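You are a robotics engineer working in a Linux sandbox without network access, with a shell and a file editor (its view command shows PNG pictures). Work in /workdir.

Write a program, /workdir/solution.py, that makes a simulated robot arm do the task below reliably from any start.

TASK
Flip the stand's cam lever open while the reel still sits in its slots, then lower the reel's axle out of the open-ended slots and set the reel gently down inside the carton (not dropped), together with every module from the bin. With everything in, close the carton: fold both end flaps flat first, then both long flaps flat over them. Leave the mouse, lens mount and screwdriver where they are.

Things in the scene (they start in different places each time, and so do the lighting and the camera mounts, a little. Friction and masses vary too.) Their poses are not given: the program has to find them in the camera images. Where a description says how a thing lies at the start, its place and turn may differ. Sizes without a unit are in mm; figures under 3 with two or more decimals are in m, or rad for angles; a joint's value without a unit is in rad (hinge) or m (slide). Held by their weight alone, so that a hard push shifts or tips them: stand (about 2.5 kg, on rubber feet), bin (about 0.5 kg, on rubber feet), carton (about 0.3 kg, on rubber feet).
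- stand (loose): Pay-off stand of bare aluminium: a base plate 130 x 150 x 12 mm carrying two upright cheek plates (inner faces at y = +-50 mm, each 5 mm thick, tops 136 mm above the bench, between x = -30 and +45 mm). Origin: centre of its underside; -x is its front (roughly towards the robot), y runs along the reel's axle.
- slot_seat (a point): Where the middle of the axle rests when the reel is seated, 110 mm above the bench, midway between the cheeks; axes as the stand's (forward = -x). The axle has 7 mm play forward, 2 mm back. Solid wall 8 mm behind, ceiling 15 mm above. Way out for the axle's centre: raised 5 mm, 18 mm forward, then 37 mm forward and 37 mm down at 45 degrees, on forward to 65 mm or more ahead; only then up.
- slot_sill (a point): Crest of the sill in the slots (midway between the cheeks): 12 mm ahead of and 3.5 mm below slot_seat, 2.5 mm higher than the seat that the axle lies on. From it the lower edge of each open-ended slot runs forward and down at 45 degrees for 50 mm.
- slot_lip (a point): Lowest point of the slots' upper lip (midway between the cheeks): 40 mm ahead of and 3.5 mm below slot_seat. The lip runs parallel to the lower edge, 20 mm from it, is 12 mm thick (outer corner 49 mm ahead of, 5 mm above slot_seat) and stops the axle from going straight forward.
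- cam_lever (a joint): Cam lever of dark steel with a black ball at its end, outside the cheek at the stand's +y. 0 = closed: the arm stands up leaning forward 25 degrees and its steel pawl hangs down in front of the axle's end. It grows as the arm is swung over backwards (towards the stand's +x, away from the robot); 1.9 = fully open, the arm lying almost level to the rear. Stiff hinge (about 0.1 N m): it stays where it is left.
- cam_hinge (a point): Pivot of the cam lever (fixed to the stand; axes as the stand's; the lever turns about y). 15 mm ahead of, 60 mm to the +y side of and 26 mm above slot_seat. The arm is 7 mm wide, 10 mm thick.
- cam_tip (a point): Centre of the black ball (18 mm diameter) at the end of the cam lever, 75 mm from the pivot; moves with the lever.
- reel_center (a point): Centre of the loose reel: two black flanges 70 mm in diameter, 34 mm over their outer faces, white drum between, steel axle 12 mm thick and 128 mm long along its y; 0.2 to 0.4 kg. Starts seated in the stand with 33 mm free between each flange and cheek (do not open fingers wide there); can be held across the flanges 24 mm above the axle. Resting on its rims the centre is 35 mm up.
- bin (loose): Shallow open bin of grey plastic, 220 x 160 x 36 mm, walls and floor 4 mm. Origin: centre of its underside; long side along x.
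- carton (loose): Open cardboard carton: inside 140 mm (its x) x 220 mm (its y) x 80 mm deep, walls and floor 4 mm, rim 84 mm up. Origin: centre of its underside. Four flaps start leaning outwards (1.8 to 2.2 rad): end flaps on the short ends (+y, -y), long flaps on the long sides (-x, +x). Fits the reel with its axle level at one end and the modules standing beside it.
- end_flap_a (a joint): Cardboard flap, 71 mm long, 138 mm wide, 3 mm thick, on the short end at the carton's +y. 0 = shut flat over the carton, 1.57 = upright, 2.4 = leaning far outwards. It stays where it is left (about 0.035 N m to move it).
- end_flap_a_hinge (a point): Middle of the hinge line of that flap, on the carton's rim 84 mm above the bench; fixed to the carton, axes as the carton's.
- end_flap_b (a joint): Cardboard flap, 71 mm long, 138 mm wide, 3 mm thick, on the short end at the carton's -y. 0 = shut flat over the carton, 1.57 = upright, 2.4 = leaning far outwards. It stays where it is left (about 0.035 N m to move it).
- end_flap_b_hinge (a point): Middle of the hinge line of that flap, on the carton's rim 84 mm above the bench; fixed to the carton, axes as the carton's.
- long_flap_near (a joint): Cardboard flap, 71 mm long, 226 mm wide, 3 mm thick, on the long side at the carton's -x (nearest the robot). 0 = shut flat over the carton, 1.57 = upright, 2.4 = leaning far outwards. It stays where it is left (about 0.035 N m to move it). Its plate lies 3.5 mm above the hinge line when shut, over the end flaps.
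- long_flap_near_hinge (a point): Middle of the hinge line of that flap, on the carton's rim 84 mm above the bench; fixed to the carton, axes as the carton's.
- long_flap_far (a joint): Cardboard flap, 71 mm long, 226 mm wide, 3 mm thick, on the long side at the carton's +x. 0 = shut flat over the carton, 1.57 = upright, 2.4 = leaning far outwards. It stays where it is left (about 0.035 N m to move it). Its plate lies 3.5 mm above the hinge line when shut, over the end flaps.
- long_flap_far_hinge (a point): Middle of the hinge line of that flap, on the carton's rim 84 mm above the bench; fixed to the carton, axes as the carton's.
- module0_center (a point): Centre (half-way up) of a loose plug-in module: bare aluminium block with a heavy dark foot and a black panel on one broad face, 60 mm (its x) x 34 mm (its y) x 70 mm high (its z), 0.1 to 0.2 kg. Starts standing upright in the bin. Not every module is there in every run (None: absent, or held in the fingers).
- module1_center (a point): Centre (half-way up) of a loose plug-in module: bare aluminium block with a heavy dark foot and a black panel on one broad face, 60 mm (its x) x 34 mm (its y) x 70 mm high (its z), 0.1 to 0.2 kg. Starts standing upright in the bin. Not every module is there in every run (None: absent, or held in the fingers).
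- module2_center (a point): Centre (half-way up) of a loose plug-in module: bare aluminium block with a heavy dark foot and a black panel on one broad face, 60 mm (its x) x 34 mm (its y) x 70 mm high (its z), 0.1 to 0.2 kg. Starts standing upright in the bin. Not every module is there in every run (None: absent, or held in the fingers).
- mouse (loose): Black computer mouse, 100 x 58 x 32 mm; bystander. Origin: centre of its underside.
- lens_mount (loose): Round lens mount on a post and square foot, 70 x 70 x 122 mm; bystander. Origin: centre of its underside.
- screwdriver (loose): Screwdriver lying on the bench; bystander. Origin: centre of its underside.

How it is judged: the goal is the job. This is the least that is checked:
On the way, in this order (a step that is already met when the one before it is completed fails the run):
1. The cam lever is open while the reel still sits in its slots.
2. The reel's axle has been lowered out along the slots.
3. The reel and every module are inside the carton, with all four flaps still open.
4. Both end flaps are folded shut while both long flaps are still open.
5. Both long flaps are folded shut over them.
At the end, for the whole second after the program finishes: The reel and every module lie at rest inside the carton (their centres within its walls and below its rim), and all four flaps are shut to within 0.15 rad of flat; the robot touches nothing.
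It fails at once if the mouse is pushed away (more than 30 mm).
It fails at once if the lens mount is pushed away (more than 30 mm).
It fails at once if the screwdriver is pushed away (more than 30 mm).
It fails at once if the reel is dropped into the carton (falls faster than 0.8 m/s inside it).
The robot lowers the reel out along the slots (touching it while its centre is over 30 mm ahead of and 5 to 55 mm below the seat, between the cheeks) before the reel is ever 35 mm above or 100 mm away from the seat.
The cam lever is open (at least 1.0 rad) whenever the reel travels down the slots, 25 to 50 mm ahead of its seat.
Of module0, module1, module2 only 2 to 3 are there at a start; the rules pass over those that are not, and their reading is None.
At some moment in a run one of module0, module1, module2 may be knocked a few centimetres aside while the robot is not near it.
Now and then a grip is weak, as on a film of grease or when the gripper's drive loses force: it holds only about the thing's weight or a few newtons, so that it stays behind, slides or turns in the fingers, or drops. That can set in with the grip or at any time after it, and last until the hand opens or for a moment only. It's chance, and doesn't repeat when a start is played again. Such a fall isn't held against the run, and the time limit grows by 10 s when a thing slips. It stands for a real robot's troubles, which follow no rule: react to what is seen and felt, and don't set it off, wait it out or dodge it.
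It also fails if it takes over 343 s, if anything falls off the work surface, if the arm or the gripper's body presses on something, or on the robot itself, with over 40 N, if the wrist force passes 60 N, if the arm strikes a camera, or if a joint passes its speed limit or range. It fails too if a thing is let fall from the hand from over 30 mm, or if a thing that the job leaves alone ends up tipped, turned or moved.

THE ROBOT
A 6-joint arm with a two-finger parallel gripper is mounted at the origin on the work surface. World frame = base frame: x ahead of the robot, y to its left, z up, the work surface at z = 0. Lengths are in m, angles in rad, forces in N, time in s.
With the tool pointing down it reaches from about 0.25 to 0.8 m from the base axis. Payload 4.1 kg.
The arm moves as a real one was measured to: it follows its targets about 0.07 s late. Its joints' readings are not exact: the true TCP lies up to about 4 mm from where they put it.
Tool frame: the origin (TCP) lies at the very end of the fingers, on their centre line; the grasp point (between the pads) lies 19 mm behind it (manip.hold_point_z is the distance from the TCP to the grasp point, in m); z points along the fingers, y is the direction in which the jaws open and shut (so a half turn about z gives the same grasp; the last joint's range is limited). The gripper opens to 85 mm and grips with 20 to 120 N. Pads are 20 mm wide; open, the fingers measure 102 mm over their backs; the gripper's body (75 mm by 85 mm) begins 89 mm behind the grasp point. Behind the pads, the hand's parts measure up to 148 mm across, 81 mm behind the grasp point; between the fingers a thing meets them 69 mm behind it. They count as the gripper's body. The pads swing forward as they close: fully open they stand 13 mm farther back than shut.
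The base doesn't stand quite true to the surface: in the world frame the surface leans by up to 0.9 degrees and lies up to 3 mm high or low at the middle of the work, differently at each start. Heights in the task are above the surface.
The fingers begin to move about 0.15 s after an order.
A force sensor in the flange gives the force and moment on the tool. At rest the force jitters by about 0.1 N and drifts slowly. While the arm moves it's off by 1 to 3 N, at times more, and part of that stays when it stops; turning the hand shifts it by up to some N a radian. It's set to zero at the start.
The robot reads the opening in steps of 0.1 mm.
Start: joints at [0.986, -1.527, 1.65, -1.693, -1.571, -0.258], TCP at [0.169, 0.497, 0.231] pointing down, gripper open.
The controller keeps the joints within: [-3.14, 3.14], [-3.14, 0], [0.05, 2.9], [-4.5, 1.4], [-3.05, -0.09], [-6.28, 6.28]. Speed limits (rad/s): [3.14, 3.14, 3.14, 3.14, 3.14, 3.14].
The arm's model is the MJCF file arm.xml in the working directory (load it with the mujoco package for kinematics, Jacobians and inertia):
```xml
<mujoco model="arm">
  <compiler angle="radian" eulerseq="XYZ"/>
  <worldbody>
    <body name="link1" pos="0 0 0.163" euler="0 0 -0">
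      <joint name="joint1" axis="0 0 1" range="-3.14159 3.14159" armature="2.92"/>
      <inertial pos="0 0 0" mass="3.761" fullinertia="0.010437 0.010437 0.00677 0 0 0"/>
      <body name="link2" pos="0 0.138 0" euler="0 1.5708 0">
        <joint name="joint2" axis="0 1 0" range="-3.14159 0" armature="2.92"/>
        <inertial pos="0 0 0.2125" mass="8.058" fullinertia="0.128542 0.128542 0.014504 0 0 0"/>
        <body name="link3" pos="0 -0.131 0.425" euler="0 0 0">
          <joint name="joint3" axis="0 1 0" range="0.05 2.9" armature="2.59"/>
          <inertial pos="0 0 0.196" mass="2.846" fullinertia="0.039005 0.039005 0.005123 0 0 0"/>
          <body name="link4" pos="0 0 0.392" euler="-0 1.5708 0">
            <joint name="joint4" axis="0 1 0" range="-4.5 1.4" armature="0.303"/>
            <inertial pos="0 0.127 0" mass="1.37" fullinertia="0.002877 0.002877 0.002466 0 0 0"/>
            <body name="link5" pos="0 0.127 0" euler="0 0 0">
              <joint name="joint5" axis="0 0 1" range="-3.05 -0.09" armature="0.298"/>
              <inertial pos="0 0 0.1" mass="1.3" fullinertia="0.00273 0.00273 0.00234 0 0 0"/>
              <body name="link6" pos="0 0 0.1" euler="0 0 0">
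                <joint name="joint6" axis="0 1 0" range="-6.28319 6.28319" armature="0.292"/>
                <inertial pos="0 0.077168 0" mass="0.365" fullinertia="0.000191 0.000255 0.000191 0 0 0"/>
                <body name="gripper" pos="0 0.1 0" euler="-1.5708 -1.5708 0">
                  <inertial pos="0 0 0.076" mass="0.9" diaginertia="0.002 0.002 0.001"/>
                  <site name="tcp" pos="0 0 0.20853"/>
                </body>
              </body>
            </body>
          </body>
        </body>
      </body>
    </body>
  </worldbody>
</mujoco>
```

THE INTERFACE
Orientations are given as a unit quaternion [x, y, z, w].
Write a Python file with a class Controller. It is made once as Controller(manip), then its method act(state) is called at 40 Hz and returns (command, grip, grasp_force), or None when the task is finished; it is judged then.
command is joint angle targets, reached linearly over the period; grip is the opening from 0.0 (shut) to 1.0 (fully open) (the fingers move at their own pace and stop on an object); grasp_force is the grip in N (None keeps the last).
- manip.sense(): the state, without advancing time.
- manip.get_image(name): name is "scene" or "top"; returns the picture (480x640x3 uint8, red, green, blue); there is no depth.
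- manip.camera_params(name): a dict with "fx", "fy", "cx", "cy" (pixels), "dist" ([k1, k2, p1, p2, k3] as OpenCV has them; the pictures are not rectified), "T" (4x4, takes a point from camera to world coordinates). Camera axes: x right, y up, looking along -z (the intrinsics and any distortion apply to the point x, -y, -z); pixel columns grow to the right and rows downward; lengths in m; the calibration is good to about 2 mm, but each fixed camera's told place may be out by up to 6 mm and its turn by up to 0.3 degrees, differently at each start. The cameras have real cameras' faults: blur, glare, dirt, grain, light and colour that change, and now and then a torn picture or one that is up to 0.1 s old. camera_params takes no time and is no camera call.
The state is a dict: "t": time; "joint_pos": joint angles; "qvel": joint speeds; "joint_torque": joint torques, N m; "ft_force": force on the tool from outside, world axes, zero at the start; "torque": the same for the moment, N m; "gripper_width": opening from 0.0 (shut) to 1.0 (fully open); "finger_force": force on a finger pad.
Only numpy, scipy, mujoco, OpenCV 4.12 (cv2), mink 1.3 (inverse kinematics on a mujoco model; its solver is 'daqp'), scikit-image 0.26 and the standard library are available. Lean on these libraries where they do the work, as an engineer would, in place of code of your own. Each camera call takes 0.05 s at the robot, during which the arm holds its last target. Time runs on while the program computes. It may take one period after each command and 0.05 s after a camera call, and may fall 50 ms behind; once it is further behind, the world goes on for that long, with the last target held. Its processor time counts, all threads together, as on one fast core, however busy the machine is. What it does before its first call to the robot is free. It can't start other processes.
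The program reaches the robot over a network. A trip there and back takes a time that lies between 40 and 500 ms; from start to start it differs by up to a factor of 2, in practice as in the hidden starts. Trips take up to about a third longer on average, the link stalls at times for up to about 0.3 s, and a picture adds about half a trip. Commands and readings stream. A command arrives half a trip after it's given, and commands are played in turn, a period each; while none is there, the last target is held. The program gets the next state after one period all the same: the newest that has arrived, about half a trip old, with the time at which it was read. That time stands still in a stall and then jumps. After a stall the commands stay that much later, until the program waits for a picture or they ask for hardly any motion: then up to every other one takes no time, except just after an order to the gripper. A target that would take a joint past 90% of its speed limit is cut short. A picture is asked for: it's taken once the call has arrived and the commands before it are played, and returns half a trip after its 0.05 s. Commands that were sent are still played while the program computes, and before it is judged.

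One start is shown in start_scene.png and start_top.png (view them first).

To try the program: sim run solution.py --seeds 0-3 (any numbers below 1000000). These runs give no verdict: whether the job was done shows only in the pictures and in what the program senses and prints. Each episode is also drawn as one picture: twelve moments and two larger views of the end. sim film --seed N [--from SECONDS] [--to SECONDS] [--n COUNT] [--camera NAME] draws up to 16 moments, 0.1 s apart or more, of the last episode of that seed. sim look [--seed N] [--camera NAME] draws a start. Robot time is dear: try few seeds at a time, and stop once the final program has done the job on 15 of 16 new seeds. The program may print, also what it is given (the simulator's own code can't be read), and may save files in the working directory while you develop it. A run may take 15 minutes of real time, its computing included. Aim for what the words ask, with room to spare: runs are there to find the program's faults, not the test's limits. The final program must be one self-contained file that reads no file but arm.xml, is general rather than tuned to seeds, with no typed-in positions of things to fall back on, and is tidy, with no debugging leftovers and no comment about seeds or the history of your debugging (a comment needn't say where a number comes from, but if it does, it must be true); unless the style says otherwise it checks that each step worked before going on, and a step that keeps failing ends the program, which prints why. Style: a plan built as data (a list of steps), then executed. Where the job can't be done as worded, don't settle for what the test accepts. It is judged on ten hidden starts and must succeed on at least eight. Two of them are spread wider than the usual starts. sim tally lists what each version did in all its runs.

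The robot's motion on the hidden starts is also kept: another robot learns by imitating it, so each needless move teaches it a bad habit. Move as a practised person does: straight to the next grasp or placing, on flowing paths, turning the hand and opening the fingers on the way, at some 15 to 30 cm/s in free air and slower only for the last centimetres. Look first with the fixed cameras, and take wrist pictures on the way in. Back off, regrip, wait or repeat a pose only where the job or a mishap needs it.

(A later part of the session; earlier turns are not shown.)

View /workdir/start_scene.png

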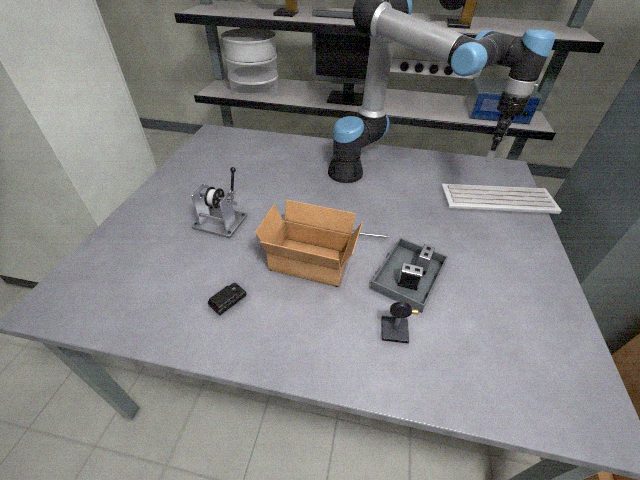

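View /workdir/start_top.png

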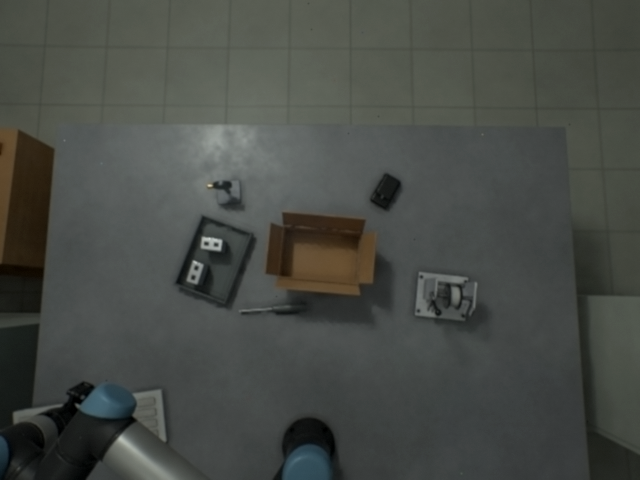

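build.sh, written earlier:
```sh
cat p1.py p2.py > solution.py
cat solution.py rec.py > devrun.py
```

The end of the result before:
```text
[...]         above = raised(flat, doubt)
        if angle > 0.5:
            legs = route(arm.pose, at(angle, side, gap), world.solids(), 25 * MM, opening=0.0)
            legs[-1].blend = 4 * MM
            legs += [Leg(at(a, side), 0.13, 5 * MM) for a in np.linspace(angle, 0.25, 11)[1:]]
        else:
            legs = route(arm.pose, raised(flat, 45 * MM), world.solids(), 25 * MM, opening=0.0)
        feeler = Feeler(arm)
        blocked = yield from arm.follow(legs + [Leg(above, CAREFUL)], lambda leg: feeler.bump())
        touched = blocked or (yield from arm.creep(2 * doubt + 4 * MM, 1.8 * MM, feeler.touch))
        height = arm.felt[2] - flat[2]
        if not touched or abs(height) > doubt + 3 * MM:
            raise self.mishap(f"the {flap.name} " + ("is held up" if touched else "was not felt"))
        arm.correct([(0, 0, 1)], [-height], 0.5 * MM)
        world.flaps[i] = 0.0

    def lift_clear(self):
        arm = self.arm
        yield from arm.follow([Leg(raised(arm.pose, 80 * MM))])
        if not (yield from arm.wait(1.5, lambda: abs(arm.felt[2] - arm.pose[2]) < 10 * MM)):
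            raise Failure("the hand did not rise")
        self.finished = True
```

```bash
cd /workdir && cat build.sh rec.py rr.py dev.py drop.py t21.py t20.py t8.py; ls runs | wc -l; ls -t runs | head -20; ls
```

```bash
cd /workdir && sim tally | tail -40
```

```text
cat p1.py p2.py > solution.py
cat solution.py rec.py > devrun.py


# ---- dev recording
import pickle,time,os
_C=Controller
class Controller(_C):
    def __init__(s,m):
        s.id='runs/%d'%(time.time_ns()//1000%10**10); s.f=open(s.id+'.pkl','wb'); print(s.id)
        class M:
            def camera_params(_,n): c=m.camera_params(n); s.put(('cam',n,c)); return c
            def get_image(_,n):
                im=m.get_image(n); a=s.arm
                s.put(('img',n,im,a.state['t'],a.pose,a.opening,a.joints.q,a.error,pickle.dumps(s.snap()))); return im
        super().__init__(M())
        oc=s.arm.correct
        def c(d,miss,n): oc(d,miss,n); print('  %.1f miss'%s.arm.state['t'],np.round(np.array(miss)*1e3,1),'err',np.round(s.arm.error*1e3,1))
        s.arm.correct=c
    def snap(s):
        w=s.world
        return w and dict(carton=w.carton,flaps=w.flaps.copy(),stand=w.stand,lever=w.lever,reel=w.reel.pose,mods=[(x.pose,x.packed) for x in w.modules],T={n:c.T for n,c in s.cameras.items()},bench=w.bench)
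    def put(s,x): pickle.dump(x,s.f); s.f.flush()
    def act(s,st):
        r=super().act(st); a=s.arm
        g=s.job; names=[]
        while g is not None and getattr(g,'gi_frame',None): names.append(g.__name__); g=g.gi_yieldfrom
        s.put(('st',st,a.pose,a.opening,20,a.joints.q,a.error,a.bench,'/'.join(names[1:])))
        if r is None: s.put(('end',s.snap()))
        return r
import solution as S; from dev import *; from lg import read
from solution import *
def looks(f):
    R=read(f); cams={r[1]:r[2] for r in R if r[0]=='cam'}; out=[]
    for r in R:
        if r[0]=='img':
            _,n,im,t,pose,op,q,err,snap=r; snap=pickle.loads(snap)
            c=Camera(cams[n])
            if snap: c.T=snap['T'][n]
            v=View(c,im);v.img=im;v.name=n;v.t=t;v.snap=snap
            a=Arm();a.joints.update(q);a.pose=pose;a.opening=op;a.error=err
            if snap:a.bench=snap['bench']
            v.arm=a;out.append(v)
    return out
import pickle,numpy as np,cv2,time
def load(S,i,k=0):
    d=pickle.load(open(f'data/s{i}.pkl','rb'))
    vs=[S.View(S.Camera(d['cam'][c]),d['img'][c][k]) for c in('top','scene')]
    for v,c in zip(vs,('top','scene')): v.img=d['img'][c][k]; v.avg=np.mean(d['img'][c],0)
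    return vs
def draw(S,v,shape,centre,r=50,k=4,txt=''):
    c=np.clip(v.camera.project(np.array(centre[:3])).astype(int),r,[640-r,480-r])
    im=v.img[c[1]-r:c[1]+r,c[0]-r:c[0]+r,::-1].astype(float); im=np.clip(im*255/np.percentile(im,99.5),0,255).astype('uint8')
    im=cv2.resize(im,None,fx=k,fy=k,interpolation=cv2.INTER_CUBIC)
    idx,P,n=v.visible(shape,S.NOTHING)
    for p,t in zip(v.camera.project(P),shape.edges[idx,7]):
        q=((p-c+r+.5)*k-.5); cv2.circle(im,tuple(np.rint(q).astype(int)),1,{0:(0,255,0),1:(0,0,255),-1:(255,0,0)}[int(t)],-1)
    cv2.putText(im,txt,(3,15),0,.5,(0,255,255),1)
    return im
def tile(L,n,f='pics/z.png'):
    L=L+[L[0]*0]*(-len(L)%n)
    cv2.imwrite(f,np.vstack([np.hstack(L[j:j+n]) for j in range(0,len(L),n)]))


# ---- dev: loosen the grip once, part of the way to the carton
_D=Controller
class Controller(_D):
    left=0; done=False; load=None
    def haul(s,load,legs,landing=None):
        s.load=load; r=yield from super().haul(load,legs,landing); s.load=None; return r
    def act(s,st):
        r=super().act(st); l=s.load
        if l and not s.done and (l.item is s.world.reel)==WHAT:
            if WHEN(s,l): s.done=True; s.left=14; print('  DROP',round(st['t'],1),np.round(s.arm.pose*1e3))
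        if s.left and r: s.left-=1; return r[0],(l or s.l0).grip.width/.085+.02,r[2]
        s.l0=l or getattr(s,'l0',None)
        return r
def far(s,l): return np.linalg.norm((s.arm.pose-l.start)[:2])
from rr import *
np.set_printoptions(precision=2,suppress=True,linewidth=250)
L=[]
for f in ['1436418411','833032284','959695729','980921040']:
    A=looks(f);V=[v for v in A if v.snap][:2];s=V[0].snap;cov=V[0].arm.shape()+carton_shape(s['carton'],s['flaps'])+STAND.at(s['stand'])
    print(f,(locate(V[1:],REEL.at,s['reel'],.012,.1,cov)[0]-s['reel'])*[1e3,1e3,1e3,57],locate(V[1:],REEL.at,s['reel'],.012,.1,cov)[1])
    for a,n in zip(A[:2],('top','scene')): a.camera.T=s['T'][n]
    L+=[draw(S,v,loaded_stand(s['stand']),s['stand']+[0,0,.1,0],r=45,k=5,txt=f) for v in (A[0],A[1],V[1])]
tile(L,3)
from rr import *
import sys
np.set_printoptions(precision=1,suppress=True,linewidth=250)
L=[]
for f in sys.argv[1:]:
    V=looks(f); k=[i for i,v in enumerate(V) if v.name=='top' and v.snap and v.arm.pose[0]<.25][0]
    s=V[k+2].snap if len(V)>k+2 else V[k].snap
    print(f,V[k].t,[(p*[1e3,1e3,1e3,57],k) for p,k in s['mods']],s['reel']*1e3,s['flaps'])
    for v in V[k:k+2]:
        im=cv2.resize(v.img[110:410,120:520,::-1],None,fx=2,fy=2,interpolation=cv2.INTER_CUBIC)
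        for p,_ in s['mods']+[(s['reel'],0)]: cv2.circle(im,tuple(np.rint((v.camera.project(p[:3]+[0,0,.03])-[120,110]+.5)*2).astype(int)),3,(0,255,0),-1)
        cv2.putText(im,f,(5,20),0,.7,(0,255,255),2);L.append(im)
tile(L,2)
import solution as S; from dev import *
np.set_printoptions(precision=1,suppress=True,linewidth=200)
u=np.array([1e3,1e3,1e3,57.3])
for i in range(24):
    W=[]
    for k in (0,2):
        vs=load(S,i,k);t=time.process_time();w=S.World(vs);t=time.process_time()-t;W.append(w)
    a=W[0]
    print(i,'%.2f'%t,len(a.modules),len(w.modules),(w.carton-a.carton)*u,(w.stand-a.stand)*u,w.flaps*100,(w.flaps-a.flaps)*100,'bench',w.bench[2]*u*[.0573,.0573,0,17.45],[round(S.choose_module_grip(w,m)[0],1) for m in w.modules])
32
1436418411.pkl
1403120577.pkl
1287125116.pkl
1286740248.pkl
1139585660.pkl
1139524703.pkl
963567397.pkl
980921040.pkl
959695729.pkl
952129148.pkl
834346048.pkl
833032284.pkl
833347166.pkl
834116270.pkl
271329393.pkl
230388660.pkl
236554019.pkl
250486627.pkl
155617544.pkl
155581937.pkl
arm.xml
build.sh
dA.py
dB.py
dC.py
dD.py
data
dev.py
devrun.py
drop.py
exp1.py
fake.py
grab.py
lg.py
mont.py
p1.py
p2.py
pics
rec.py
rr.py
runs
solution.py
start_scene.png
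start_top.png
t.py
t10.py
t11.py
t12.py
t13.py
t14.py
t15.py
t16.py
t17.py
t18.py
t19.py
t2.py
t20.py
t21.py
t3.py
t4.py
t5.py
t6.py
t7.py
t8.py
t9.py
zoom.py
```

```text
versions 1-1: 24 runs
version 2, exp1.py: 1 runs, on seeds 3; peak wrist force 25 N, highest fall 0 mm, largest shift of a thing to be left alone 0 mm
version 3, exp1.py: 1 runs, on seeds 3; peak wrist force 61 N, highest fall 0 mm, largest shift of a thing to be left alone 0 mm
version 4, exp1.py: 1 runs, on seeds 3; peak wrist force 22 N, highest fall 0 mm, largest shift of a thing to be left alone 0 mm
version 5, devrun.py: 1 runs, on seeds 3; peak wrist force 60 N, highest fall 0 mm, largest shift of a thing to be left alone 0 mm
version 6, devrun.py: 1 runs, on seeds 3; peak wrist force 11 N, highest fall 0 mm, largest shift of a thing to be left alone 0 mm
version 7, devrun.py: 8 runs, on seeds 0-2,4-8; peak wrist force 68 N, highest fall 12 mm, largest shift of a thing to be left alone 1 mm
version 8, devrun.py: 8 runs, on seeds 0,2,6,9-13; peak wrist force 62 N, highest fall 0 mm, largest shift of a thing to be left alone 0 mm
version 9, devrun.py: 8 runs, on seeds 6,11-12,14-18; peak wrist force 23 N, highest fall 0 mm, largest shift of a thing to be left alone 0 mm
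version 10, dA.py: 2 runs, on seeds 15-16; peak wrist force 61 N, highest fall 99 mm, largest shift of a thing to be left alone 35 mm
version 11, dB.py: 2 runs, on seeds 9,18; peak wrist force 20 N, highest fall 118 mm, largest shift of a thing to be left alone 0 mm
version 12, dC.py: 1 runs, on seeds 10; peak wrist force 5 N, highest fall 22 mm, largest shift of a thing to be left alone 0 mm
version 13, dD.py: 1 runs, on seeds 13; peak wrist force 4 N, highest fall 0 mm, largest shift of a thing to be left alone 0 mm
The program as it stands hasn't run.
```

```bash
cd /workdir && export OMP_NUM_THREADS=1 OPENBLAS_NUM_THREADS=1 && cat > t22.py <<'E'
from rr import *
import glob,os
np.set_printoptions(precision=2,suppress=True,linewidth=250)
out=[]
for f in sorted(glob.glob('runs/*.pkl'),key=os.path.getmtime)[-22:]:
    f=f[5:-4]
    try:A=looks(f)
    except Exception as e: print(f,e);continue
    for k in range(2,len(A)-1):
        if A[k].name=='top' and A[k].snap:
            V=A[k:k+2];s=V[0].snap
            d=np.linalg.norm((V[0].arm.pose-s['stand'])[:2])
            print(f,k,round(V[0].t,1),round(d,3),s['lever'],np.round(relative(s['stand'],s['reel'])*1e3))
            out.append((f,k,d))
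pickle.dump(out,open('hov.pkl','wb'))
E
python t22.py
```

```text
155581953 4 23.1 0.001 0.0 [  1.   0. 110.   0.]
155592160 4 25.0 0.001 0.0 [  1.   0. 110.   0.]
155581937 5 31.1 0.001 0.0 [  1.   0. 110.   0.]
155617544 6 35.8 0.001 0.0 [  1.   0. 110.   0.]
236554019 4 24.6 0.001 0.0 [  1.   0. 110.   0.]
230388660 4 24.9 0.001 0.0 [  1.  -0. 110.   0.]
271329393 5 31.3 0.001 0.0 [  1.   0. 110.   0.]
834116270 2 5.4 0.001 0.0 [  1.   0. 110.   0.]
834116270 7 31.3 0.513 1.6500000000000001 [ 234. -140.   39. -785.]
833347166 2 6.8 0.001 0.0 [  1.  -0. 110.   0.]
833032284 2 7.8 0.001 0.0 [  1.  -0. 110.   0.]
834346048 2 5.8 0.001 0.0 [  1.   0. 110.   0.]
834346048 7 30.6 0.587 1.7000000000000002 [  57. -217.   39.  785.]
952129148 2 5.3 0.001 0.0 [  1.   0. 110.   0.]
959695729 2 7.5 0.001 0.0 [  1.  -0. 110.   0.]
980921040 2 6.9 0.001 0.0 [  1.  -0. 110.   0.]
963567397 2 5.0 0.001 0.0 [  1.   0. 110.   0.]
963567397 9 42.6 0.524 1.7000000000000002 [ 176. -131.   39. -785.]
1139524703 2 5.1 0.001 0.0 [  1.   0. 110.   0.]
1139524703 5 21.2 0.625 1.6500000000000001 [ 137. -280.   39. 1047.]
1139585660 2 6.8 0.001 0.0 [  1.  -0. 110.   0.]
1139585660 5 22.3 0.749 1.9000000000000001 [   5.  463.   39. -785.]
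1139585660 9 35.9 0.749 1.9000000000000001 [   6.  461.   39. -796.]
1139585660 12 40.9 0.749 1.9000000000000001 [   6.  461.   39. -794.]
1139585660 15 45.9 0.749 1.9000000000000001 [   6.  461.   39. -790.]
1139585660 18 51.0 0.749 1.9000000000000001 [   6.  461.   39. -785.]
1139585660 21 55.9 0.749 1.9000000000000001 [   6.  461.   39. -793.]
1139585660 24 60.5 0.749 1.9000000000000001 [   6.  461.   39. -793.]
1286740248 2 6.5 0.001 0.0 [  1.  -0. 110.   0.]
1286740248 5 24.2 0.616 1.9000000000000001 [-103.  215.   39. 1047.]
1287125116 2 6.7 0.001 0.0 [  1.   0. 110.   0.]
1287125116 5 24.5 0.651 1.8 [256. 285.  39. 785.]
1403120577 2 5.5 0.001 0.0 [  1.   0. 110.   0.]
1403120577 4 11.2 0.319 1.7000000000000002 [  1.   0. 110.   0.]
1436418411 2 7.2 0.001 0.0 [  1.   0. 110.   0.]
1436418411 4 9.6 0.26 1.7000000000000002 [  1.   5. 110.   0.]
1436418411 6 11.8 0.002 1.85 [  1.   1. 110.   0.]
1436418411 8 14.0 0.26 1.7000000000000002 [  1.   5. 110.   0.]
1436418411 10 16.6 0.002 1.85 [  1.   1. 110.   0.]
1436418411 12 18.7 0.26 1.7000000000000002 [  1.   5. 110.   0.]
1436418411 14 21.2 0.002 1.85 [  1.   1. 110.   0.]
1436418411 16 23.6 0.26 1.7000000000000002 [  1.   5. 110.   0.]
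1436418411 18 26.1 0.002 1.85 [  1.   1. 110.   0.]
1436418411 20 28.2 0.26 1.7000000000000002 [  1.   5. 110.   0.]
1436418411 22 30.6 0.002 1.85 [  1.   1. 110.   0.]
```

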